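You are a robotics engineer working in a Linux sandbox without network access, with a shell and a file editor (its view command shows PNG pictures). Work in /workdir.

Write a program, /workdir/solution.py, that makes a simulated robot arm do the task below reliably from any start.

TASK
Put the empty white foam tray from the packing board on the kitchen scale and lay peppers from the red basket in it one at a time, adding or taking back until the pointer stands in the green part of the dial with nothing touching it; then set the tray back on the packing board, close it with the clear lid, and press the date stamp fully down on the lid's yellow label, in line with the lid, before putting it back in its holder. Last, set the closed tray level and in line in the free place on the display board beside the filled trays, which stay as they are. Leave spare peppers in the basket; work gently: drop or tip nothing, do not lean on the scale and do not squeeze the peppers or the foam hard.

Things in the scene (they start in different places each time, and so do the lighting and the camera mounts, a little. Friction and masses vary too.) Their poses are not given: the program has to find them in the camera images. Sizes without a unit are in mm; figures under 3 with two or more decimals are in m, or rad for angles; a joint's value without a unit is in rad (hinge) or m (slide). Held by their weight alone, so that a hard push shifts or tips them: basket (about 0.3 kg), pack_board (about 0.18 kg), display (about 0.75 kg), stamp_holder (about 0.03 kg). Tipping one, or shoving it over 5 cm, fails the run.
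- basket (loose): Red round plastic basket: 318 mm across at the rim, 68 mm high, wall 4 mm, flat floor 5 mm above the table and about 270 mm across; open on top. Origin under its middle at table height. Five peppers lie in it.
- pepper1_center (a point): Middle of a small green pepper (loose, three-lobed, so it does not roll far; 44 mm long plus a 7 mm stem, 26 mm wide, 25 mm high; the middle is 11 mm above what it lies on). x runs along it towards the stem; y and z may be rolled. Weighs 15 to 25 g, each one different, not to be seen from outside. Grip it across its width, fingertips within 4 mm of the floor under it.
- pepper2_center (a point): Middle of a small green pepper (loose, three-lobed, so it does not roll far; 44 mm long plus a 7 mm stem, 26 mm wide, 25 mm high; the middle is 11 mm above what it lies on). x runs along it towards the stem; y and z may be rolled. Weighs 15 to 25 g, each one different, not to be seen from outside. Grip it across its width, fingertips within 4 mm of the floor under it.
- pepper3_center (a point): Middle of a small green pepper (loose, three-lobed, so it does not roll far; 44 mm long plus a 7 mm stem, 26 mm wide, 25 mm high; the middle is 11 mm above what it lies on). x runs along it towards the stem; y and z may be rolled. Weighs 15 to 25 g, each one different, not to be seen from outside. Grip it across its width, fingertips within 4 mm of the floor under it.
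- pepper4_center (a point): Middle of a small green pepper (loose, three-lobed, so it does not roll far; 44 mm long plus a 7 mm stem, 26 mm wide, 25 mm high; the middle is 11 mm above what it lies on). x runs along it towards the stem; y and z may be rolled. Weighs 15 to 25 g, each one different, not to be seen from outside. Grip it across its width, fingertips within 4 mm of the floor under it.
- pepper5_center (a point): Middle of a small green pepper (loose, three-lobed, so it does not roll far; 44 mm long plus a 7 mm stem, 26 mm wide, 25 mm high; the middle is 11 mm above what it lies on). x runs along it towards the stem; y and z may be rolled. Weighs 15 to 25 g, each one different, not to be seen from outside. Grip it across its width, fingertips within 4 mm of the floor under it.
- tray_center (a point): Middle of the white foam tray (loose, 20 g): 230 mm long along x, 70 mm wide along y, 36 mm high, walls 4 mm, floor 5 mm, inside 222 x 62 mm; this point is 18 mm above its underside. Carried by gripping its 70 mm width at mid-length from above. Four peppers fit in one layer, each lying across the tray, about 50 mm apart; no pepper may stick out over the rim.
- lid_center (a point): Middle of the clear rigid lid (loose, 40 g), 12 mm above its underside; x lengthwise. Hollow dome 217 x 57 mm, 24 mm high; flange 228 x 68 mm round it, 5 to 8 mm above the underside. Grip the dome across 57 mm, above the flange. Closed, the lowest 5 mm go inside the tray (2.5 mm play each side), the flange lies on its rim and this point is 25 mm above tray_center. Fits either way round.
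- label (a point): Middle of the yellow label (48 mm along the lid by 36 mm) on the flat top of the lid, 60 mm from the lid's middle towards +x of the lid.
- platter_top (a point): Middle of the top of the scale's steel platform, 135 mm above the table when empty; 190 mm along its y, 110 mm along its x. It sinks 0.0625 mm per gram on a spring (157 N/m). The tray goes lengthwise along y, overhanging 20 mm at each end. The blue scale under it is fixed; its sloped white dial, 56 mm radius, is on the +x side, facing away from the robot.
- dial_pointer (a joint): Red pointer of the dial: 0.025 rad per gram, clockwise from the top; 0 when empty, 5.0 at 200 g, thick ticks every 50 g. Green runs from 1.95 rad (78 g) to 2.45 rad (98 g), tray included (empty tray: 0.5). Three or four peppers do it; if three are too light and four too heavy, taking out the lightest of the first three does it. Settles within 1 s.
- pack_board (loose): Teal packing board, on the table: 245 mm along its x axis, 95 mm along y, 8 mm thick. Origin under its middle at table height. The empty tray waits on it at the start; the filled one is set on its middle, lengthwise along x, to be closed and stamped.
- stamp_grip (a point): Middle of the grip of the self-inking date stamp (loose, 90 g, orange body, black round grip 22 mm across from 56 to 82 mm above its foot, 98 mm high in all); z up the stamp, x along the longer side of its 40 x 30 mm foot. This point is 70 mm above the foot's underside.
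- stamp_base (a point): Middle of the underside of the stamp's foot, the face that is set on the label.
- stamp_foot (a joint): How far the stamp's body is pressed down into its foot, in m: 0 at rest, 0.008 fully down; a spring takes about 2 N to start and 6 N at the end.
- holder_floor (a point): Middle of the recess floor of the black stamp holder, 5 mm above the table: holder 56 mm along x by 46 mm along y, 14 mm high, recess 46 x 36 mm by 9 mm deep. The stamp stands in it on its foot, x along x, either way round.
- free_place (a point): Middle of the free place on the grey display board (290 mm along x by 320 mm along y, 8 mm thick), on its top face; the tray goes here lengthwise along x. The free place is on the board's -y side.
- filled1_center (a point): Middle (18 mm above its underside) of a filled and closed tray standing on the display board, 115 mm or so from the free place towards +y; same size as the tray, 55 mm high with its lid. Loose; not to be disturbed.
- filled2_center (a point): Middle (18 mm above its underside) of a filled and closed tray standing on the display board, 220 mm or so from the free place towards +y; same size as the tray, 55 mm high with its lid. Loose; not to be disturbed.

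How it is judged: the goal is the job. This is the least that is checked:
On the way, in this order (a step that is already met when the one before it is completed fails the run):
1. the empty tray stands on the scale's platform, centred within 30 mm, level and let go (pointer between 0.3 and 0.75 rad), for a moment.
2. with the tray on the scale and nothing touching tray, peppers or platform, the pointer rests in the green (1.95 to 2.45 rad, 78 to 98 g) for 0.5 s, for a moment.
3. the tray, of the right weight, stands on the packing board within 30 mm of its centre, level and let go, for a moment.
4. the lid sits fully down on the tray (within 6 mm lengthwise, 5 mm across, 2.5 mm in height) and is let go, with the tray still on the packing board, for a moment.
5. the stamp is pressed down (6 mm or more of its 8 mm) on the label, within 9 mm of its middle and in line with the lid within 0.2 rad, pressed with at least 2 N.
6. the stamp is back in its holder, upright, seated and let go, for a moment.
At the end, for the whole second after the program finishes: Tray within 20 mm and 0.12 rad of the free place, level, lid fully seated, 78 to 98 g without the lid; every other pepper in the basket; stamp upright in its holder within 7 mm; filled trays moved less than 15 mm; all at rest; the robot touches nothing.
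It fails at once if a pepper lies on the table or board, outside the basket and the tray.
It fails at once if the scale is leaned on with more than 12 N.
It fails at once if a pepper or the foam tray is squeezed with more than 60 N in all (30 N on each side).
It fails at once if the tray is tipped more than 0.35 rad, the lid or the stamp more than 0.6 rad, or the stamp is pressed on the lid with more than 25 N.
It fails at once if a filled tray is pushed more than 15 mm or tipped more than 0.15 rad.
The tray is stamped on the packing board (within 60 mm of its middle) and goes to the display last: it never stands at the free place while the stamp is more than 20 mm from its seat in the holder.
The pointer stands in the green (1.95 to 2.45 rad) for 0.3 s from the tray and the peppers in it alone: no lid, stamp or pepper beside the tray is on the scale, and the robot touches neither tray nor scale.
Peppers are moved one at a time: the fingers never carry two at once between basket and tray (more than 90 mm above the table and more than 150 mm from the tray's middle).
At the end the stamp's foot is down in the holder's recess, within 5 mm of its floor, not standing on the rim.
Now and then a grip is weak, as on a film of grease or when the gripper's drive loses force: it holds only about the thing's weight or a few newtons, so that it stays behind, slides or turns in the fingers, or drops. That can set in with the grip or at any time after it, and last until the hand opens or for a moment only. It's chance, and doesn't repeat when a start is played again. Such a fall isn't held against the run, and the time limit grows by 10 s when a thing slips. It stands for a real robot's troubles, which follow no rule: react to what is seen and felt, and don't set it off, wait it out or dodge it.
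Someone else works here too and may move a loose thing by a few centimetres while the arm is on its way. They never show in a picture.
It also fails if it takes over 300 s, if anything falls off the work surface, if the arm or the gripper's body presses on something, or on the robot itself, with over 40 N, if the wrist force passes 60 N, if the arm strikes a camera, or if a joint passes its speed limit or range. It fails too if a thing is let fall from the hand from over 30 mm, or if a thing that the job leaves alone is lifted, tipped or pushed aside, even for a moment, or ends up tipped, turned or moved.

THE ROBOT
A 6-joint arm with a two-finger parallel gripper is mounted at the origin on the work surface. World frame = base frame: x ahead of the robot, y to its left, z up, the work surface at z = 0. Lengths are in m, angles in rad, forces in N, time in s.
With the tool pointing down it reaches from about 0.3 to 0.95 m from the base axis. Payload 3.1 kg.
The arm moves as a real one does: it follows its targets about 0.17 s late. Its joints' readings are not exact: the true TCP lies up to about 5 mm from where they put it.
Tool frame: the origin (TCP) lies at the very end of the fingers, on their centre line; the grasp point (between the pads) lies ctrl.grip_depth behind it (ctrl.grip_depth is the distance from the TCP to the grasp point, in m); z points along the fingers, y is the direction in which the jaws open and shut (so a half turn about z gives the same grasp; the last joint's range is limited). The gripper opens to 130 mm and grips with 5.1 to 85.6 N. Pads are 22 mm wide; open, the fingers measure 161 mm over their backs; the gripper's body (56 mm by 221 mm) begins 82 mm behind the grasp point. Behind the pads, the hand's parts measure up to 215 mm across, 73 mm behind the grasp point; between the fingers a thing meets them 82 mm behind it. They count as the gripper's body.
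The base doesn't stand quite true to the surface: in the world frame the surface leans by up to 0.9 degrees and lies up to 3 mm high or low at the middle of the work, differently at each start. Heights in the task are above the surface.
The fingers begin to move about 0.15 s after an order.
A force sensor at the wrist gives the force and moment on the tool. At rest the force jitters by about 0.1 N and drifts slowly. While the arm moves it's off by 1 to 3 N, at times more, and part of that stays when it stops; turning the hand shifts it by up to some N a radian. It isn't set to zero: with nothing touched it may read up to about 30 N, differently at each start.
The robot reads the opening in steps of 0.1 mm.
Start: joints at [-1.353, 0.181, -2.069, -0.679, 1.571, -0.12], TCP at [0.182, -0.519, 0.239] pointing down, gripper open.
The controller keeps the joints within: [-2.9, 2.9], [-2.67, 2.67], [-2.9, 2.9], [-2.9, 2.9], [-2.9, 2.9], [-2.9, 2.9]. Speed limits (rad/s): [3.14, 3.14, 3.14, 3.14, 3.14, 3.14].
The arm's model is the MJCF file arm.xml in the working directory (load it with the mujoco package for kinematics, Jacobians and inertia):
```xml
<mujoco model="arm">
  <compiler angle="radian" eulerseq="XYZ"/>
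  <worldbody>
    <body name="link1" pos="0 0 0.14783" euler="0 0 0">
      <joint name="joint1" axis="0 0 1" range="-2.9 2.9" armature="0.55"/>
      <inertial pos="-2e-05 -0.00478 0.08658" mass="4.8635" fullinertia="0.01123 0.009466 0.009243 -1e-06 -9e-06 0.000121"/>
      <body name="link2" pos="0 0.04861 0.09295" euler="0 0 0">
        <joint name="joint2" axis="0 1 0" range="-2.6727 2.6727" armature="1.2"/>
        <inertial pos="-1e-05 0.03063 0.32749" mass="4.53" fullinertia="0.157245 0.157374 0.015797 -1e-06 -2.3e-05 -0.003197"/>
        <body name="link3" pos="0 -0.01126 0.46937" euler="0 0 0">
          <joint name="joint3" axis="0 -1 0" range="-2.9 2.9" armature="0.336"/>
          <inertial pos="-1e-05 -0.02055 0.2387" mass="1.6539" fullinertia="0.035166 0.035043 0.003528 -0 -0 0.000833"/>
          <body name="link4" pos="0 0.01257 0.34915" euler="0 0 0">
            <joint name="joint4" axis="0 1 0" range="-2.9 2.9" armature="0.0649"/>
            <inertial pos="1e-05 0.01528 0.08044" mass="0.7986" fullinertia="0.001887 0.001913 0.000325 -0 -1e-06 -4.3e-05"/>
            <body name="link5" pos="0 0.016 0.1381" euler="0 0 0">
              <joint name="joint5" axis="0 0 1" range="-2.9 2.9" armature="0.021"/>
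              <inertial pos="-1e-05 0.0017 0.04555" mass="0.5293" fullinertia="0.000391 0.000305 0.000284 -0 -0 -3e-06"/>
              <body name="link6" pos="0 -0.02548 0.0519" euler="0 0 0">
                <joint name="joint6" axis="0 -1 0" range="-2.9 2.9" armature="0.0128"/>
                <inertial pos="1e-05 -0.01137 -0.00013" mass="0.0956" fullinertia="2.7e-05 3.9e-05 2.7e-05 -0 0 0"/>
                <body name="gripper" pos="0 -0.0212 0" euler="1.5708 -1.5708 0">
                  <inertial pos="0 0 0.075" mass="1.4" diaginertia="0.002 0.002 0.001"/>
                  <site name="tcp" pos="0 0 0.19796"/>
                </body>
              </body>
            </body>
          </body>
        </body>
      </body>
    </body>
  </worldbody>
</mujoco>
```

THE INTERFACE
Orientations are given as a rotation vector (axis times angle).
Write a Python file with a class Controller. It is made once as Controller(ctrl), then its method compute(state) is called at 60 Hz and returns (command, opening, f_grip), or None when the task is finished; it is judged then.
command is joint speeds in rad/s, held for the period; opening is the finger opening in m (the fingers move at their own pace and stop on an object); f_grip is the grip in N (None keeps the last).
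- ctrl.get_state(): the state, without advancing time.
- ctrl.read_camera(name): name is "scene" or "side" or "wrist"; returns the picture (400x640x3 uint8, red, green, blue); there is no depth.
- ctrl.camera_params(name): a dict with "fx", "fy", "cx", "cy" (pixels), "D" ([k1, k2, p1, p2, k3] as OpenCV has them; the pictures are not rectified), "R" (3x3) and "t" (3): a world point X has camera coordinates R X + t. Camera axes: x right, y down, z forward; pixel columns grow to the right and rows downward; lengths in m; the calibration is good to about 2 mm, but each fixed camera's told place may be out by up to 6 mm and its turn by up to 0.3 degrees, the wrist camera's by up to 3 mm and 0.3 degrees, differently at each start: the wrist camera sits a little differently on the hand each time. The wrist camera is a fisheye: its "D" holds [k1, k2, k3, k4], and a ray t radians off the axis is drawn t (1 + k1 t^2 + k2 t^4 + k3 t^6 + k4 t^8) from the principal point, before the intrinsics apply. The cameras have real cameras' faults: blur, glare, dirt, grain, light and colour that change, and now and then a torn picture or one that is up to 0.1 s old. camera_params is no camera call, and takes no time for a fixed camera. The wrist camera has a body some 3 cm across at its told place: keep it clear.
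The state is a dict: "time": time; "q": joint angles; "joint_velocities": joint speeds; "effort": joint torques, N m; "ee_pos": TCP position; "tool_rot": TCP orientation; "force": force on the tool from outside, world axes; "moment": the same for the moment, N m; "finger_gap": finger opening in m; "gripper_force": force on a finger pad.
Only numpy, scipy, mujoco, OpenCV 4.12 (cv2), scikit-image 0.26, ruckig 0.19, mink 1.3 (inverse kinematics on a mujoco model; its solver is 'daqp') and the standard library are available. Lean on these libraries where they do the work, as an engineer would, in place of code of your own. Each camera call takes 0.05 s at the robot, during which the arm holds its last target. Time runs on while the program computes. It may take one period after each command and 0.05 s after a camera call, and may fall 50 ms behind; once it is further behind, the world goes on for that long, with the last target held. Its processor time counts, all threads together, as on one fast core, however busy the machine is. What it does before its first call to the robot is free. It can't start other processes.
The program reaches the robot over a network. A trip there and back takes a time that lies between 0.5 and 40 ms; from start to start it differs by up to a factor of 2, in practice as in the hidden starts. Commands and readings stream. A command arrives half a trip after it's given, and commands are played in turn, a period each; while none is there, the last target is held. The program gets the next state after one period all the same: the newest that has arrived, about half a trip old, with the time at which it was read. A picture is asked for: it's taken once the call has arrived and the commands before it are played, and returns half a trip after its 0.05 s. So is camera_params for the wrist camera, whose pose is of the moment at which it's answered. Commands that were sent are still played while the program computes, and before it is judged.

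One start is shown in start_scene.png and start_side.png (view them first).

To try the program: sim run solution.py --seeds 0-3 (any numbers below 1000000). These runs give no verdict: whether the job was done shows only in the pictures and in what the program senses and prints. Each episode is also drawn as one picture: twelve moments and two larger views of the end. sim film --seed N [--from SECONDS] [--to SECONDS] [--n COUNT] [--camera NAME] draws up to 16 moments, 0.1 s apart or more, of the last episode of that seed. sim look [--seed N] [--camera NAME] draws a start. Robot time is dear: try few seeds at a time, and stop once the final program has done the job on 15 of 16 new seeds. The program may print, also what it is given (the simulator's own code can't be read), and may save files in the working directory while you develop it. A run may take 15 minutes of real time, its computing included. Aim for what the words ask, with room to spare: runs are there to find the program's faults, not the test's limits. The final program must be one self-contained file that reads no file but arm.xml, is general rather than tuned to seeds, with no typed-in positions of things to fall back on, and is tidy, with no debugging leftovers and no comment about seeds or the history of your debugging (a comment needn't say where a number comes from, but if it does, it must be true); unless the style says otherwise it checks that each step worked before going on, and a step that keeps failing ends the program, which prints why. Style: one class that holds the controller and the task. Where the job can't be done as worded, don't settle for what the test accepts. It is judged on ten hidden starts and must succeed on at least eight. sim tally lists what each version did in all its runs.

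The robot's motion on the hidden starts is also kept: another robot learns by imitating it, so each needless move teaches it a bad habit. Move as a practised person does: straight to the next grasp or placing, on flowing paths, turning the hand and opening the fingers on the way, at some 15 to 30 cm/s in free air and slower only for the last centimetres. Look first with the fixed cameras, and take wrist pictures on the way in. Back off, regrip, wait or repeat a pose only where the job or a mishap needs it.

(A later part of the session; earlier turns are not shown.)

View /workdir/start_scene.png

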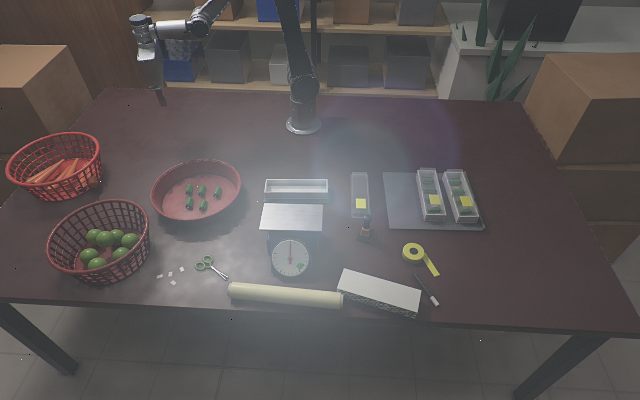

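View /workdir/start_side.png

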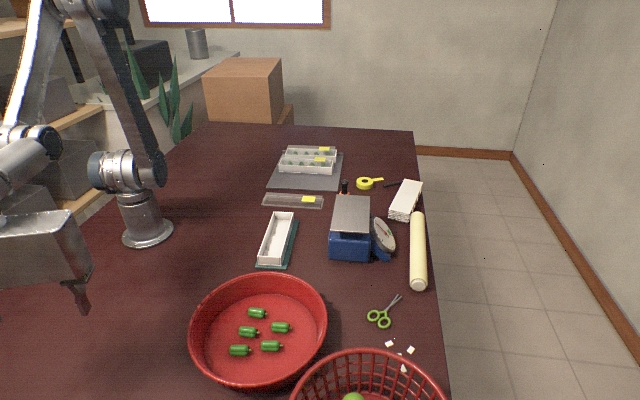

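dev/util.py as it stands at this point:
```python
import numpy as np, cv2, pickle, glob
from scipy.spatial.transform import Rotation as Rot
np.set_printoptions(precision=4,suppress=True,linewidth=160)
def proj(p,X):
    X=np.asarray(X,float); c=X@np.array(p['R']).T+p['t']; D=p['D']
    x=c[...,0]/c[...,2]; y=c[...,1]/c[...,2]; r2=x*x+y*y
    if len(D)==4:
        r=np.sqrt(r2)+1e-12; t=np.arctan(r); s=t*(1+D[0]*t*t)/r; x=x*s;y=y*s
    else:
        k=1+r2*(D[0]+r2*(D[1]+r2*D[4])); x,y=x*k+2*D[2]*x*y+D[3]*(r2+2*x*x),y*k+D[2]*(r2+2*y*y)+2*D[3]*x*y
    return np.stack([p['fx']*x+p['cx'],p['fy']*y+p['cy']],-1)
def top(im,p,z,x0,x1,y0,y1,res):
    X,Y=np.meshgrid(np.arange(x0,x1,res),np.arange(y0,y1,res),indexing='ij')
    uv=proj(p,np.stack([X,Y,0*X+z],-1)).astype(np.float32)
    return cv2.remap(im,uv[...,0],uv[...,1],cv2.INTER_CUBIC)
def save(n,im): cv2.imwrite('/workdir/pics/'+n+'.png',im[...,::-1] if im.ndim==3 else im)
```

```bash
cd /workdir/dev; python -c "
from util import *
for k,f in enumerate(sorted(glob.glob('../data/s1_*'))):
    log,pics=pickle.load(open(f,'rb'))
    T=np.array([l['time'] for l in log])
    print(f)
    for p in pics:
        i=np.searchsorted(T,p['st']['time'])-1; l=log[i]
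        print(p['tag'].ljust(8),round(l['time'],2),round(p['st2']['time']-p['st']['time'],3),(l['q']-l['qc'])*1e3,(l['ee_pos']-l['P'][:3])*1e3,l['force'],l['finger_gap'],l['gripper_force'])
    i=np.searchsorted(T,16.7);print(log[i]['ee_pos'])
    if k==1:
      for l in log[-190:-20:3]: print(round(l['time'],3),round(l['P'][2]*1e3,2),l['ee_pos']*1e3,l['force'],l['moment'])
      for l in log[100:260:3]: print(round(l['time'],3),l['P'][:3]*1e3,l['ee_pos']*1e3,l['force'],l['open'],l['finger_gap'])
    else:
      for l in log[-100:-50:2]: print(round(l['time'],3),round(l['P'][2]*1e3,2),l['ee_pos']*1e3,l['force'],l['moment'])
"
```

```text
../data/s1_103835.pkl
start    27.11 0.067 [  1.5244  16.8807  -0.9237 -27.3676   2.4847  -2.5698] [ 1.4692  2.8152 -5.3407] [ 2.5202 -5.461  -2.954 ] 0.03003 0.0
tray     3.18 0.067 [ 1.3857 -4.1891  4.0039 -2.3656  2.8384  0.2445] [2.8436 0.8849 3.9614] [ 0.0837 -9.8684 -4.0321] 0.099957 0.0
tray2    4.35 0.075 [ 0.8776 -4.6154  5.0638 -2.3196  2.0891  0.1752] [4.1085 0.284  3.9621] [ 0.1226 -9.8957 -4.0241] 0.07007000000000001 0.0
scale    6.26 0.075 [ 3.0997 -4.2149  3.5456 -2.7283  2.981  -0.1197] [1.9451 2.6566 5.1734] [-0.0547 -9.7585 -3.9145] 0.07007000000000001 0.0
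dial     8.4 0.075 [ 1.449  -4.0464  4.7059 -2.0003  2.5035 -0.9712] [2.3814 1.3714 5.4681] [ 3.112  -4.8307 -3.6571] 0.04004 0.0
dial2    9.57 0.075 [-0.4112 -4.4827  4.426  -2.4826  2.4087 -0.1216] [3.0687 0.0116 5.5082] [ 3.0177 -4.5006 -3.7731] 0.026026 0.0
basket   11.82 0.067 [ 2.1202 -4.1734  3.8656 -2.4492  2.198  -0.0153] [ 3.3945 -0.3497  4.5992] [ 3.1381 -4.9111 -4.173 ] 0.050050000000000004 0.0
basket2  12.98 0.067 [ 1.3895 -4.5105  4.7526 -2.477   2.4949 -0.0683] [ 4.0214 -1.3292  4.8632] [ 3.1347 -4.9405 -3.8585] 0.000429 0.0
up       14.22 0.075 [-0.4625 -2.909   3.3229 -3.0829  2.4042  0.0521] [ 2.177  -1.3255  3.683 ] [ 3.4136 -4.6919 -3.948 ] 0.057057000000000004 0.0
lidA     17.29 0.075 [ 1.1794 -4.146   4.0314 -2.5448  2.6756  0.4273] [2.0528 2.1825 4.2931] [ 2.9295 -4.89   -4.035 ] 0.089947 0.0
lidA2    18.47 0.075 [ 1.5827 -4.482   4.856  -1.9612  2.502   0.2319] [2.752  2.6419 4.3466] [ 2.9534 -5.2112 -3.638 ] 0.057057000000000004 0.0
lidB     20.04 0.075 [ 2.5488 -4.1301  3.4374 -2.7494  1.5471 -0.1956] [1.5484 2.6656 5.0163] [ 2.6608 -4.9128 -4.067 ] 0.089947 0.0
lidB2    21.22 0.067 [ 1.5565 -4.4465  4.7022 -2.2412  2.8594 -0.1685] [2.6571 2.5935 5.5508] [ 3.2072 -5.0105 -4.103 ] 0.057057000000000004 0.0
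disp     22.95 0.067 [ 0.9704 -3.8268  3.5237 -2.7009  2.8173  0.0517] [1.1964 2.4638 4.519 ] [ 3.2549 -4.4926 -3.6919] 0.03003 0.0
touch    26.43 0.075 [ 1.5012 -7.1225  4.3867 -5.6043  0.4356 -4.0965] [3.9766 3.8608 6.703 ] [-2.1562 -7.9339 12.0304] 0.03003 8.031255831847375
[0.4411 0.2466 0.2048]
25.383 12.25 [472.3311 393.3786  19.1225] [ 2.8316 -4.4878 -4.1342] [ 0.0051  0.0633 -0.0625]
25.417 11.75 [472.3557 393.3765  18.6045] [ 2.8423 -4.703  -3.6328] [ 0.0028  0.0719 -0.0611]
25.45 11.25 [472.2757 393.3762  18.0393] [ 3.0409 -5.0048 -3.9838] [-0.001   0.0674 -0.0624]
25.483 10.75 [472.3798 393.3671  17.636 ] [ 3.0656 -4.9104 -4.0455] [ 0.0056  0.0751 -0.0588]
25.517 10.25 [472.3594 393.3587  17.0964] [ 3.0307 -4.6879 -4.4545] [ 0.0125  0.0697 -0.0665]
25.55 9.75 [472.333  393.3664  16.5988] [ 3.288  -5.084  -4.5227] [ 0.0148  0.0703 -0.0568]
25.583 9.25 [472.3606 393.3734  16.1013] [ 3.2372 -4.7218 -3.9689] [ 0.0061  0.0623 -0.0547]
25.617 8.75 [472.344  393.3791  15.5976] [ 3.2673 -4.7686 -4.0795] [-0.0007  0.0667 -0.0645]
25.65 8.25 [472.3479 393.4051  15.1071] [ 3.0164 -4.8189 -4.119 ] [-0.0001  0.0711 -0.0618]
25.683 7.75 [472.3808 393.3626  14.6085] [ 3.4813 -4.8445 -4.1404] [ 0.0019  0.0739 -0.052 ]
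25.717 7.25 [472.3987 393.3823  14.1049] [ 3.476  -4.992  -4.2095] [ 0.0013  0.0575 -0.057 ]
25.75 6.75 [472.3952 393.4176  13.6064] [ 3.4065 -4.7342 -4.1687] [ 0.0071  0.0668 -0.0567]
25.783 6.25 [472.3914 393.3776  13.0908] [ 3.0904 -4.6765 -4.0801] [ 0.0102  0.0602 -0.0565]
25.817 5.75 [472.3771 393.3797  12.5808] [ 2.8595 -4.4594 -3.9044] [-0.0001  0.0643 -0.0597]
25.85 5.5 [472.422  393.41    12.2216] [-0.4478 -6.8328  4.6768] [-0.6303  0.9855 -0.0685]
25.883 5.5 [472.7249 393.5276  12.2103] [-0.8762 -6.7603  6.3619] [-0.6512  1.021  -0.0565]
25.917 5.5 [473.0879 393.5832  12.2215] [-1.0187 -7.0777  8.2999] [-0.6932  1.0892 -0.0516]
25.95 5.5 [473.3259 393.6689  12.1538] [-1.3754 -7.0878 10.1375] [-0.7616  1.1701 -0.0521]
25.983 5.5 [473.5282 393.7685  12.2087] [-1.7155 -7.4669 10.9248] [-0.8046  1.2272 -0.0508]
26.017 5.5 [473.6849 393.7432  12.1432] [-1.8625 -7.6776 11.6712] [-0.8195  1.2579 -0.0536]
26.05 5.5 [473.8021 393.8083  12.2054] [-1.6103 -7.8488 11.9543] [-0.8363  1.2881 -0.0571]
26.083 5.5 [473.8542 393.806   12.1813] [-1.7837 -7.8526 12.0341] [-0.8506  1.2872 -0.0553]
26.117 5.5 [473.8831 393.814   12.1842] [-2.036  -7.9437 11.932 ] [-0.8416  1.3033 -0.0589]
26.15 5.5 [473.9452 393.8446  12.224 ] [-2.1214 -7.8889 11.9649] [-0.8569  1.2988 -0.0637]
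26.183 5.5 [473.9191 393.8678  12.1868] [-2.148  -7.8156 12.0177] [-0.8521  1.3143 -0.0575]
../data/s1_56889.pkl
start    26.77 0.058 [ -0.061   19.0821  -0.2335 -25.4495  -2.4429  -0.9791] [ 2.3327  0.7814 -6.8292] [ -0.2578  -1.6986 -12.8553] 0.03003 0.0
tray     3.16 0.058 [-0.2288 -0.1689  3.9501 -2.4507 -2.2971  0.1493] [ 2.4995 -1.0485  2.195 ] [ -0.52    -4.2778 -14.3961] 0.099957 0.0
tray2    4.32 0.067 [ 1.5132 -0.5855  5.0462 -2.3884 -2.4495  0.1911] [ 3.4412 -0.4564  2.2017] [ -0.4763  -4.244  -14.0708] 0.07007000000000001 0.0
scale    6.22 0.067 [-0.0964 -0.1644  3.4958 -2.7154 -2.4471 -0.1567] [ 1.972  -0.8594  2.396 ] [ -0.6316  -4.0974 -14.3673] 0.07007000000000001 0.0
dial     8.35 0.067 [-0.0243  0.0013  4.6889 -2.0317 -2.4344 -1.0622] [ 2.3601 -0.8455  2.7166] [ -0.6015  -1.9143 -14.167 ] 0.04004 0.0
dial2    9.52 0.067 [ 0.0579 -0.4422  4.3945 -2.5118 -2.4344 -0.1958] [ 2.6779 -0.8204  2.7534] [ -0.8238  -2.3199 -14.3379] 0.026026 0.0
basket   11.75 0.067 [ 2.7018 -0.1789  3.8032 -2.5537  1.0148 -0.0784] [ 3.0964 -0.0262  2.1362] [ -0.268   -2.1122 -14.0889] 0.050050000000000004 0.0
basket2  12.92 0.067 [-0.2071 -0.5637  4.7689 -2.5407 -2.0541 -0.0655] [ 2.2706 -2.6153  2.4493] [ -1.0071  -2.1382 -14.216 ] 0.000429 0.0
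up       14.15 0.067 [ 0.0011  1.0502  3.1871 -3.1203 -2.4494 -0.0412] [ 1.4114 -1.8981  1.3953] [ -0.292   -1.9644 -14.4141] 0.057057000000000004 0.0
lidA     17.22 0.067 [-0.3086 -0.1384  4.0149 -2.634  -2.3584  0.376 ] [2.7642 0.3319 2.2811] [ -0.7966  -2.2172 -14.5185] 0.089947 0.0
lidA2    18.38 0.058 [ 0.0281 -0.4174  4.8079 -2.0311 -2.4315  0.1949] [3.1851 0.6672 2.2896] [ -0.4004  -1.8195 -13.9363] 0.057057000000000004 0.0
lidB     19.94 0.067 [ 1.6873 -0.1435  3.4218 -2.85   -0.9396 -0.1925] [1.8047 1.4832 2.2549] [ -0.2763  -1.8875 -14.7478] 0.089947 0.0
lidB2    21.11 0.067 [ 0.05   -0.4545  4.6727 -2.2428 -2.4037 -0.2211] [2.9597 0.2516 2.7579] [ -0.6765  -1.654  -14.3325] 0.057057000000000004 0.0
disp     22.84 0.067 [-0.5415  0.1974  3.525  -2.8024 -2.2822 -0.0249] [2.4614 0.6651 2.0063] [ -0.7654  -2.3401 -14.4798] 0.03003 0.0
touch    26.11 0.067 [-0.0978 -2.8244  4.4484 -5.9837 -2.3008 -6.4719] [4.2466 2.0622 4.1755] [-4.5346 -6.1238  0.1323] 0.029887 7.220489226965583
[0.442  0.2476 0.2026]
23.558 36.39 [472.8801 402.7553  88.2684] [  1.0666  -2.2667 -15.5146] [ 0.2377 -0.0231 -0.0065]
23.608 31.73 [472.609  399.5089  71.8039] [  0.9881  -1.929  -14.9588] [ 0.2435 -0.0188 -0.0024]
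23.658 30.12 [472.5272 396.5278  58.239 ] [  0.3049  -2.149  -16.6403] [ 0.2441 -0.009  -0.0132]
23.708 30.0 [472.7344 393.7996  47.9156] [ -0.1135  -1.8948 -16.2937] [ 0.2349 -0.0023 -0.0068]
23.758 30.0 [473.6155 391.0327  41.0662] [  0.0405  -1.6443 -15.8184] [ 0.2325 -0.0399 -0.0192]
23.808 30.0 [473.4557 390.6315  37.0974] [ -0.8224  -2.8643 -14.7878] [ 0.2371 -0.0186 -0.0083]
23.858 30.0 [473.4144 390.9509  35.1636] [ -0.0149  -2.3695 -14.3062] [ 0.2373 -0.0196  0.002 ]
23.908 30.0 [473.3839 391.3471  34.2188] [ -0.6958  -2.1497 -14.0539] [ 0.2292 -0.0251 -0.0044]
23.958 30.0 [473.3093 391.508   33.6305] [ -0.6994  -1.9567 -14.1983] [ 0.2492 -0.0087 -0.0046]
24.008 30.0 [473.1324 391.6788  33.2408] [ -0.5211  -2.0096 -14.49  ] [ 0.2456 -0.0194 -0.0076]
24.058 30.0 [472.9085 391.8857  33.014 ] [ -0.5255  -1.9829 -14.1176] [ 0.2352 -0.0177 -0.002 ]
24.108 29.75 [472.5162 392.2206  32.7372] [ -0.25    -1.7747 -13.9912] [ 0.2502 -0.0169  0.0006]
24.158 29.0 [472.1273 392.553   32.5209] [ -0.3485  -1.9518 -14.2404] [ 0.2443 -0.0144 -0.0024]
24.208 28.25 [472.0983 392.5062  32.3099] [ -0.1496  -2.2927 -13.6686] [ 0.2199 -0.0245  0.0029]
24.258 27.5 [472.363  392.1865  31.9182] [ -0.3565  -2.1596 -14.1718] [ 0.2439 -0.031  -0.0007]
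24.308 26.75 [472.3846 392.0422  31.3133] [ -0.6103  -2.3338 -14.352 ] [ 0.2458 -0.0228 -0.0087]
24.358 26.0 [472.3751 391.9038  30.561 ] [ -0.9446  -2.0693 -14.2761] [ 0.2574 -0.0064  0.0067]
24.408 25.25 [472.462  391.719   29.7678] [ -0.7372  -2.393  -14.2973] [ 0.2501 -0.0182 -0.0091]
24.458 24.5 [472.5445 391.5665  29.0194] [ -0.6036  -2.2866 -14.0517] [ 0.2563 -0.0125 -0.0004]
24.508 23.75 [472.617  391.4373  28.2107] [ -0.6558  -2.3286 -14.3109] [ 0.253  -0.0285 -0.0116]
24.558 23.0 [472.6979 391.3206  27.435 ] [ -0.34    -2.5738 -13.9237] [ 0.2514 -0.0168 -0.0005]
24.608 22.25 [472.7213 391.2494  26.6603] [ -0.4375  -2.1266 -14.3658] [ 0.251  -0.0169 -0.0042]
24.658 21.5 [472.8015 391.2038  25.9509] [ -0.4482  -2.3664 -14.0804] [ 0.2537 -0.018  -0.0037]
24.708 20.75 [472.8057 391.1597  25.1741] [ -0.9398  -2.6478 -14.4346] [ 0.2501 -0.0245 -0.0102]
24.758 20.0 [472.8435 391.1617  24.4317] [ -0.7739  -2.0175 -14.5335] [ 0.2484 -0.016  -0.017 ]
24.808 19.25 [472.844  391.1517  23.6627] [ -0.8081  -1.9659 -14.3717] [ 0.2513 -0.023  -0.0056]
24.858 18.5 [472.819  391.1632  22.9065] [ -0.754   -2.1816 -14.0423] [ 0.252  -0.0199 -0.0051]
24.908 17.75 [472.8376 391.1407  22.1582] [ -0.5976  -1.8938 -14.1027] [ 0.2506 -0.0111 -0.004 ]
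24.958 17.0 [472.8436 391.1485  21.4202] [ -0.3896  -1.7783 -14.3746] [ 0.2447 -0.0237 -0.0051]
25.008 16.25 [472.8562 391.1457  20.6513] [ -0.6347  -1.6227 -14.3028] [ 0.2607 -0.0209 -0.0062]
25.058 15.5 [472.8353 391.1362  19.8949] [ -0.8882  -1.9891 -14.5923] [ 0.2554 -0.0242 -0.0061]
25.108 14.75 [472.8469 391.1789  19.17  ] [ -0.7221  -1.9943 -14.6928] [ 0.2558 -0.0205 -0.0124]
25.158 14.0 [472.8302 391.1558  18.3815] [ -0.4815  -1.7264 -14.5115] [ 0.2576 -0.0231 -0.0062]
25.208 13.25 [472.8552 391.1118  17.6173] [ -0.5027  -1.8603 -14.6741] [ 0.2487 -0.01   -0.0028]
25.258 12.5 [472.8461 391.1541  16.897 ] [ -0.4082  -2.1122 -14.9504] [ 0.2568 -0.019  -0.0021]
25.308 11.75 [472.8249 391.1716  16.1521] [ -0.5889  -1.7883 -15.115 ] [ 0.2577 -0.025  -0.0099]
25.358 11.0 [472.8587 391.1392  15.3809] [ -1.0916  -2.2144 -14.6448] [ 0.2595 -0.0145 -0.0055]
25.408 10.25 [472.8271 391.1654  14.6348] [ -0.9882  -1.762  -14.4604] [ 0.2515 -0.0219 -0.0034]
25.458 9.5 [472.8827 391.1399  13.9135] [ -1.1859  -2.0196 -14.3804] [ 0.2469 -0.0305 -0.0126]
25.508 8.75 [472.8348 391.1866  13.1378] [ -1.2053  -2.345  -13.3372] [ 0.2554 -0.0044 -0.0103]
25.558 8.75 [473.2418 391.3589  13.0561] [-4.1311 -5.3506 -4.3764] [-0.2178  0.6741 -0.0083]
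25.608 8.75 [473.6246 391.6455  12.9715] [-4.2483 -5.4305 -2.4806] [-0.2291  0.7359  0.0615]
25.658 8.75 [473.9297 391.8428  12.9969] [-4.3481 -5.8284 -0.6633] [-0.2588  0.7894  0.0685]
25.708 8.75 [474.0833 391.9516  12.9787] [-4.5976 -6.0378 -0.1535] [-0.2761  0.8191  0.0872]
25.758 8.75 [474.1351 391.9948  12.9239] [-4.3916 -6.1178  0.0015] [-0.2874  0.8336  0.0825]
25.808 8.75 [474.2101 392.0298  12.9197] [-4.58   -5.972   0.0567] [-0.2972  0.8413  0.0835]
25.858 8.75 [474.23   392.0362  12.9338] [-4.501  -6.0958  0.039 ] [-0.2901  0.8443  0.0843]
25.908 8.75 [474.2453 392.0592  12.9485] [-4.5148 -6.0698  0.0573] [-0.2884  0.8471  0.0896]
25.958 8.75 [474.2948 392.0739  12.9583] [-4.5017 -6.0626  0.1768] [-0.2944  0.8469  0.0873]
26.008 8.75 [474.2713 392.0602  12.9542] [-4.5238 -6.0335  0.086 ] [-0.293   0.8404  0.0888]
26.058 8.75 [474.2222 392.0687  12.9176] [-4.5087 -5.9997  0.1371] [-0.293   0.8427  0.0805]
26.108 8.75 [474.2466 392.0622  12.9255] [-4.5346 -6.1238  0.1323] [-0.2894  0.8331  0.0885]
26.225 8.96 [474.2335 392.0571  12.91  ] [-4.5372 -6.0895  0.2426] [-0.2925  0.8495  0.0928]
26.275 10.21 [474.2644 392.0381  12.9069] [-4.5527 -6.0955  0.2137] [-0.2963  0.8455  0.0857]
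26.325 13.02 [474.2628 392.05    12.9275] [-4.583  -6.0478  0.2046] [-0.2931  0.8533  0.0911]
26.375 17.41 [474.2705 392.0433  12.9344] [-4.4261 -6.0338  0.0649] [-0.2843  0.8297  0.0909]
26.425 23.05 [474.0795 391.9508  13.126 ] [  2.0208  -0.1109 -11.9303] [ 0.6038 -0.3964 -0.0202]
1.725 [ 376.7105 -126.8263  208.8708] [ 350.4473 -188.4673  215.8718] [  0.1445  -5.4428 -16.5069] 0.1 0.099957
1.775 [ 384.2948 -111.628   207.8077] [ 359.0861 -171.0921  215.2907] [ -0.2441  -4.0302 -14.7063] 0.1 0.099957
1.825 [391.4695 -97.2506 206.8021] [ 367.4407 -154.2526  214.4023] [  1.0831  -3.3499 -15.7819] 0.1 0.099957
1.875 [398.1997 -83.7638 205.8588] [ 375.2663 -137.8567  213.2558] [ -0.1098  -4.6923 -12.3846] 0.1 0.099957
1.925 [404.4553 -71.2282 204.982 ] [ 381.9749 -121.7487  211.3484] [ -2.3989  -4.293  -13.7471] 0.1 0.099957
1.975 [410.211  -59.6944 204.1753] [ 388.2519 -106.4601  209.4338] [ -1.9327  -2.3974 -16.4427] 0.1 0.099957
2.025 [415.4469 -49.2021 203.4414] [394.886  -92.4315 208.3476] [ -1.5304  -2.268  -14.8801] 0.1 0.099957
2.075 [420.1491 -39.7794 202.7823] [401.2628 -79.3596 207.4915] [  0.5578  -3.7636 -15.6098] 0.1 0.099957
2.125 [424.31   -31.4412 202.1991] [407.115  -67.1896 206.645 ] [ -0.7013  -2.9495 -14.906 ] 0.1 0.099957
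2.175 [427.929  -24.1892 201.6919] [412.4967 -56.0542 205.8936] [ -0.193   -2.3332 -14.6152] 0.1 0.099957
2.225 [431.0126 -18.0099 201.2597] [417.3547 -45.9176 205.1881] [ -0.5171  -2.4465 -15.2714] 0.1 0.099957
2.275 [433.5753 -12.8746 200.9005] [421.7005 -36.8593 204.5358] [  0.592   -3.8404 -14.4563] 0.1 0.099957
2.325 [435.6397  -8.7376 200.6111] [425.5251 -28.891  203.9809] [ -0.2025  -3.096  -14.9301] 0.1 0.099957
2.375 [437.2373  -5.5362 200.3872] [428.834  -21.9669 203.4888] [ -1.1516  -3.4799 -14.436 ] 0.1 0.099957
2.425 [438.4088  -3.1887 200.223 ] [431.6936 -16.106  203.1007] [ -0.9898  -2.6675 -13.9366] 0.1 0.099957
2.475 [439.2044  -1.5944 200.1115] [434.0002 -11.238  202.7527] [ -1.206   -3.8687 -14.9461] 0.1 0.099957
2.525 [439.6846  -0.6319 200.0442] [436.0751  -7.4567 202.5152] [ -0.6767  -3.7965 -14.259 ] 0.1 0.099957
2.575 [439.9207  -0.1589 200.0111] [437.9708  -4.7273 202.4792] [ -0.5362  -3.4407 -13.6631] 0.1 0.099957
2.625 [439.9948  -0.0105 200.0007] [439.4249  -2.9463 202.3963] [ -0.3976  -4.2468 -14.2296] 0.1 0.099957
2.675 [440.   0. 200.] [440.4523  -1.8069 202.334 ] [ -0.9439  -3.9026 -14.5154] 0.1 0.099957
2.725 [440.   0. 200.] [441.1409  -1.1831 202.2627] [ -0.0818  -3.8541 -14.3352] 0.1 0.099957
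2.775 [440.   0. 200.] [441.5903  -0.9346 202.1842] [ -0.3177  -3.7164 -14.424 ] 0.1 0.099957
2.825 [440.   0. 200.] [441.911   -0.8233 202.1744] [ -0.7536  -4.2311 -14.3957] 0.1 0.099957
2.875 [440.   0. 200.] [442.1036  -0.8422 202.176 ] [ -0.6649  -4.1185 -14.4188] 0.1 0.099957
2.925 [440.   0. 200.] [442.2414  -0.9031 202.1553] [ -0.6888  -3.9802 -14.4872] 0.1 0.099957
2.975 [440.   0. 200.] [442.3246  -0.9211 202.1527] [ -0.5463  -4.2253 -14.4333] 0.1 0.099957
3.025 [440.   0. 200.] [442.4112  -0.9771 202.1633] [ -0.5298  -4.3147 -14.5718] 0.1 0.099957
3.075 [440.   0. 200.] [442.443   -0.9908 202.1707] [ -0.6091  -4.3194 -14.4803] 0.1 0.099957
3.125 [440.   0. 200.] [442.488   -1.0084 202.2031] [ -0.6125  -4.2907 -14.5159] 0.1 0.099957
3.175 [440.       0.     199.9815] [442.5165  -1.0195 202.1846] [ -0.5724  -4.3077 -14.4329] 0.07 0.099957
3.283 [440.      0.    198.962] [442.569   -1.0513 202.2026] [ -0.4645  -4.3225 -14.4476] 0.07 0.099957
3.333 [440.       0.     195.1632] [442.5837  -1.0684 202.1985] [ -0.5879  -4.3512 -14.3415] 0.07 0.099957
3.383 [440.       0.     187.8544] [442.995   -1.1411 202.1706] [ -1.0091  -4.2681 -14.1097] 0.07 0.099957
3.433 [440.       0.     177.2598] [444.4286  -1.3421 201.8477] [ -0.396   -3.9876 -12.7926] 0.07 0.095095
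3.483 [440.       0.     164.2981] [445.4585  -1.4767 199.1191] [ -0.8136  -4.1016 -12.1125] 0.07 0.08365500000000001
3.533 [440.       0.     150.3221] [445.6999  -1.4657 193.0142] [  0.6299  -3.7559 -12.1671] 0.07 0.07478900000000001
3.583 [440.       0.     136.8581] [445.9443  -1.4648 184.1006] [ -0.0529  -4.1583 -12.1509] 0.07 0.071643
3.633 [440.       0.     125.3457] [446.1178  -1.4976 172.9378] [ -0.9216  -4.9487 -13.2392] 0.07 0.070642
3.683 [440.      0.    116.877] [446.0775  -1.496  160.3663] [ -1.0778  -6.0548 -13.2082] 0.07 0.070213
3.733 [440.       0.     111.9368] [445.8583  -1.4564 147.7722] [ -1.0924  -5.0998 -15.1787] 0.07 0.07007000000000001
3.783 [440.       0.     110.1417] [445.4964  -1.4233 136.3138] [ -1.8094  -3.0146 -14.8878] 0.07 0.07007000000000001
3.833 [440.   0. 110.] [444.9991  -1.4439 127.049 ] [ -1.3182  -3.6932 -15.0676] 0.07 0.07007000000000001
3.883 [440.   0. 110.] [444.6195  -1.7134 120.5713] [ -1.0858  -3.3554 -15.3097] 0.07 0.07007000000000001
3.933 [440.   0. 110.] [444.5482  -2.2314 116.7108] [ -0.2551  -3.8087 -14.9931] 0.07 0.07007000000000001
3.983 [440.   0. 110.] [444.5453  -2.8038 114.6656] [  0.0382  -4.1557 -15.1117] 0.07 0.07007000000000001
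4.033 [440.   0. 110.] [444.3727  -3.0163 113.6374] [ -0.0201  -4.6675 -14.9664] 0.07 0.07007000000000001
4.083 [440.   0. 110.] [444.2535  -2.395  113.058 ] [ -0.2435  -4.82   -14.4749] 0.07 0.07007000000000001
4.133 [440.   0. 110.] [444.0637  -1.9519 112.7432] [ -0.7848  -4.6477 -14.1835] 0.07 0.07007000000000001
4.183 [440.   0. 110.] [443.8843  -1.2654 112.5476] [ -1.3847  -4.5019 -13.9856] 0.07 0.07007000000000001
4.233 [440.   0. 110.] [443.7022  -0.4623 112.402 ] [ -0.8578  -4.1567 -14.0334] 0.07 0.07007000000000001
4.283 [440.   0. 110.] [443.5106  -0.4412 112.2687] [ -0.3427  -4.3041 -14.0822] 0.07 0.07007000000000001
4.333 [440.0046   0.     110.0033] [443.4067  -0.4182 112.1658] [ -0.1846  -4.227  -14.2052] 0.07 0.07007000000000001
4.45 [440.278    0.     110.1969] [443.1687  -0.2486 111.9757] [ -0.1575  -3.4636 -13.9424] 0.07 0.07007000000000001
4.5 [441.4042   0.     110.9946] [443.1227  -0.2691 111.9301] [ -0.356   -3.6143 -13.9153] 0.07 0.07007000000000001
../data/s1_74220.pkl
start    26.78 0.067 [ -1.5194  14.7673  -0.2438 -24.911   -2.5496  -0.7737] [ 3.5096  0.4615 -4.3043] [ -1.9638   6.364  -16.1433] 0.03003 0.0
tray     3.17 0.067 [-1.6179 -4.1181  3.932  -2.4001 -2.2898  0.2874] [ 2.624  -1.6807  3.9063] [  7.3506   9.2898 -17.125 ] 0.099957 0.0
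tray2    4.33 0.067 [ 0.1445 -4.589   5.0282 -2.2182 -1.9721  0.2971] [ 3.9121 -1.0167  3.9202] [  7.2755   9.1018 -17.0612] 0.07007000000000001 0.0
scale    6.23 0.075 [-1.5253 -4.1974  3.437  -2.6908 -2.4465 -0.1132] [ 1.7686 -1.8138  5.0988] [  7.2244   9.3514 -16.9353] 0.07007000000000001 0.0
dial     8.38 0.067 [-1.3772 -4.0149  4.6478 -1.8337 -2.4527 -0.8897] [ 2.2002 -1.7576  5.3855] [ -1.4526   6.9053 -16.6301] 0.04004 0.0
dial2    9.54 0.067 [-1.4154 -4.4005  4.3938 -2.3991 -2.4651 -0.0973] [ 2.9104 -1.8569  5.4217] [ -1.2949   7.0023 -16.8261] 0.026026 0.0
basket   11.78 0.075 [ 1.7972 -4.1734  3.7949 -2.4079  0.7656  0.0383] [ 3.0334 -0.7642  4.5618] [ -1.4949   6.8727 -16.4375] 0.050050000000000004 0.0
basket2  12.95 0.067 [-1.588  -4.4917  4.7345 -2.4034 -2.3283  0.0605] [ 2.2714 -3.7902  4.831 ] [ -1.3065   6.898  -16.5422] 0.000429 0.0
up       14.18 0.067 [-1.4266 -2.9189  3.1717 -3.0188 -2.0332 -0.0112] [ 1.1369 -2.5806  3.6095] [ -1.6228   7.2577 -16.5489] 0.057057000000000004 0.0
lidA     17.25 0.075 [-1.7565 -4.0914  3.9603 -2.4772 -2.3172  0.4823] [ 3.1992 -0.2689  4.2218] [ -1.4575   6.8246 -16.6464] 0.089947 0.0
lidA2    18.43 0.067 [-1.3383 -4.4519  4.8135 -1.9615 -2.4357  0.3438] [3.9168 0.218  4.3163] [ -1.534    6.8757 -16.5931] 0.057057000000000004 0.0
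lidB     19.99 0.067 [ 0.5465 -4.1529  3.4422 -2.7717 -0.8367 -0.0934] [2.2183 0.8011 5.0385] [ -1.0697   6.7483 -16.4058] 0.089947 0.0
lidB2    21.16 0.075 [-1.4246 -4.3946  4.699  -2.1917 -2.4313 -0.1434] [ 3.7353 -0.6054  5.5035] [ -1.4966   7.04   -16.6461] 0.057057000000000004 0.0
disp     22.9 0.067 [-1.9719 -3.7797  3.4756 -2.6484 -2.2507  0.153 ] [3.13   0.0467 4.4569] [ -1.2602   7.1345 -16.8475] 0.03003 0.0
touch    26.12 0.067 [-1.5889 -6.681   4.4141 -5.6499 -2.4257 -6.3893] [5.4887 1.7519 6.4646] [-5.0644  3.337  -2.7706] 0.029887 6.7552131723005004
[0.4424 0.2457 0.2047]
25.067 16.25 [474.1036 390.9149  23.0675] [ -1.1905   7.0785 -16.8368] [0.1049 0.114  0.0346]
25.1 15.75 [474.0588 390.9256  22.5502] [ -1.5897   7.2056 -16.9094] [0.104  0.1112 0.0357]
25.133 15.25 [474.1187 390.9644  22.1077] [ -1.3784   6.9904 -16.8189] [0.1065 0.1074 0.0378]
25.167 14.75 [474.0832 390.9582  21.569 ] [ -1.3838   7.0024 -16.7353] [0.1015 0.109  0.0396]
25.2 14.25 [474.1231 390.9678  21.0795] [ -1.4109   7.0041 -16.6349] [0.1133 0.1248 0.0389]
25.233 13.75 [474.0994 390.9394  20.5499] [ -1.2327   6.5258 -16.6391] [0.1038 0.1312 0.0369]
25.267 13.25 [474.1343 390.9521  20.0943] [ -1.4492   6.5504 -16.7443] [0.1033 0.1135 0.0356]
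25.3 12.75 [474.1251 390.9396  19.5514] [ -1.6241   6.9171 -16.5254] [0.1081 0.132  0.0423]
25.333 12.25 [474.1293 390.968   19.0815] [ -1.8727   7.0924 -16.7183] [0.1122 0.1207 0.0398]
25.367 11.75 [474.116  390.951   18.5656] [ -1.5248   7.1004 -16.4007] [0.1096 0.1107 0.0306]
25.4 11.25 [474.0881 390.9632  18.0399] [ -1.365    7.1562 -16.533 ] [0.0957 0.0963 0.0347]
25.433 10.75 [474.1063 390.9812  17.5715] [ -1.4014   7.2707 -16.6458] [0.1173 0.1068 0.041 ]
25.467 10.25 [474.1474 390.9521  17.0757] [ -1.1729   7.2593 -16.6567] [0.109  0.1154 0.0362]
25.5 9.75 [474.1534 390.9002  16.5487] [ -1.2199   7.0852 -16.5222] [0.1191 0.1212 0.0422]
25.533 9.5 [474.1993 390.9481  16.1075] [ -3.4452   5.2385 -11.2486] [-0.1129  0.5479  0.0496]
25.567 9.5 [474.4136 391.0734  16.0663] [-4.1014  4.1201 -9.3697] [-0.3181  0.7187  0.0397]
25.6 9.5 [474.7507 391.2646  16.0444] [-3.8197  3.8508 -7.2994] [-0.3014  0.747   0.0933]
25.633 9.5 [474.9717 391.4284  16.0183] [-4.7515  3.5319 -5.1447] [-0.3628  0.851   0.107 ]
25.667 9.5 [475.1853 391.5307  16.0134] [-4.8248  3.6451 -4.0978] [-0.373   0.8639  0.11  ]
25.7 9.5 [475.2821 391.6221  15.9967] [-5.0224  3.3194 -3.4416] [-0.3891  0.8976  0.111 ]
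25.733 9.5 [475.3491 391.6295  15.9375] [-5.1493  3.5114 -3.0005] [-0.393   0.9046  0.1165]
25.767 9.5 [475.364  391.6795  15.9299] [-4.8961  3.4599 -2.8388] [-0.3995  0.9113  0.1225]
25.8 9.5 [475.4149 391.702   15.9358] [-5.1361  3.3284 -2.9665] [-0.4021  0.9229  0.1208]
25.833 9.5 [475.4366 391.7266  15.9708] [-4.9382  3.2979 -2.7987] [-0.3938  0.9211  0.1192]
25.867 9.5 [475.489  391.7544  15.9596] [-5.0537  3.3622 -2.8519] [-0.4019  0.9293  0.1145]
```

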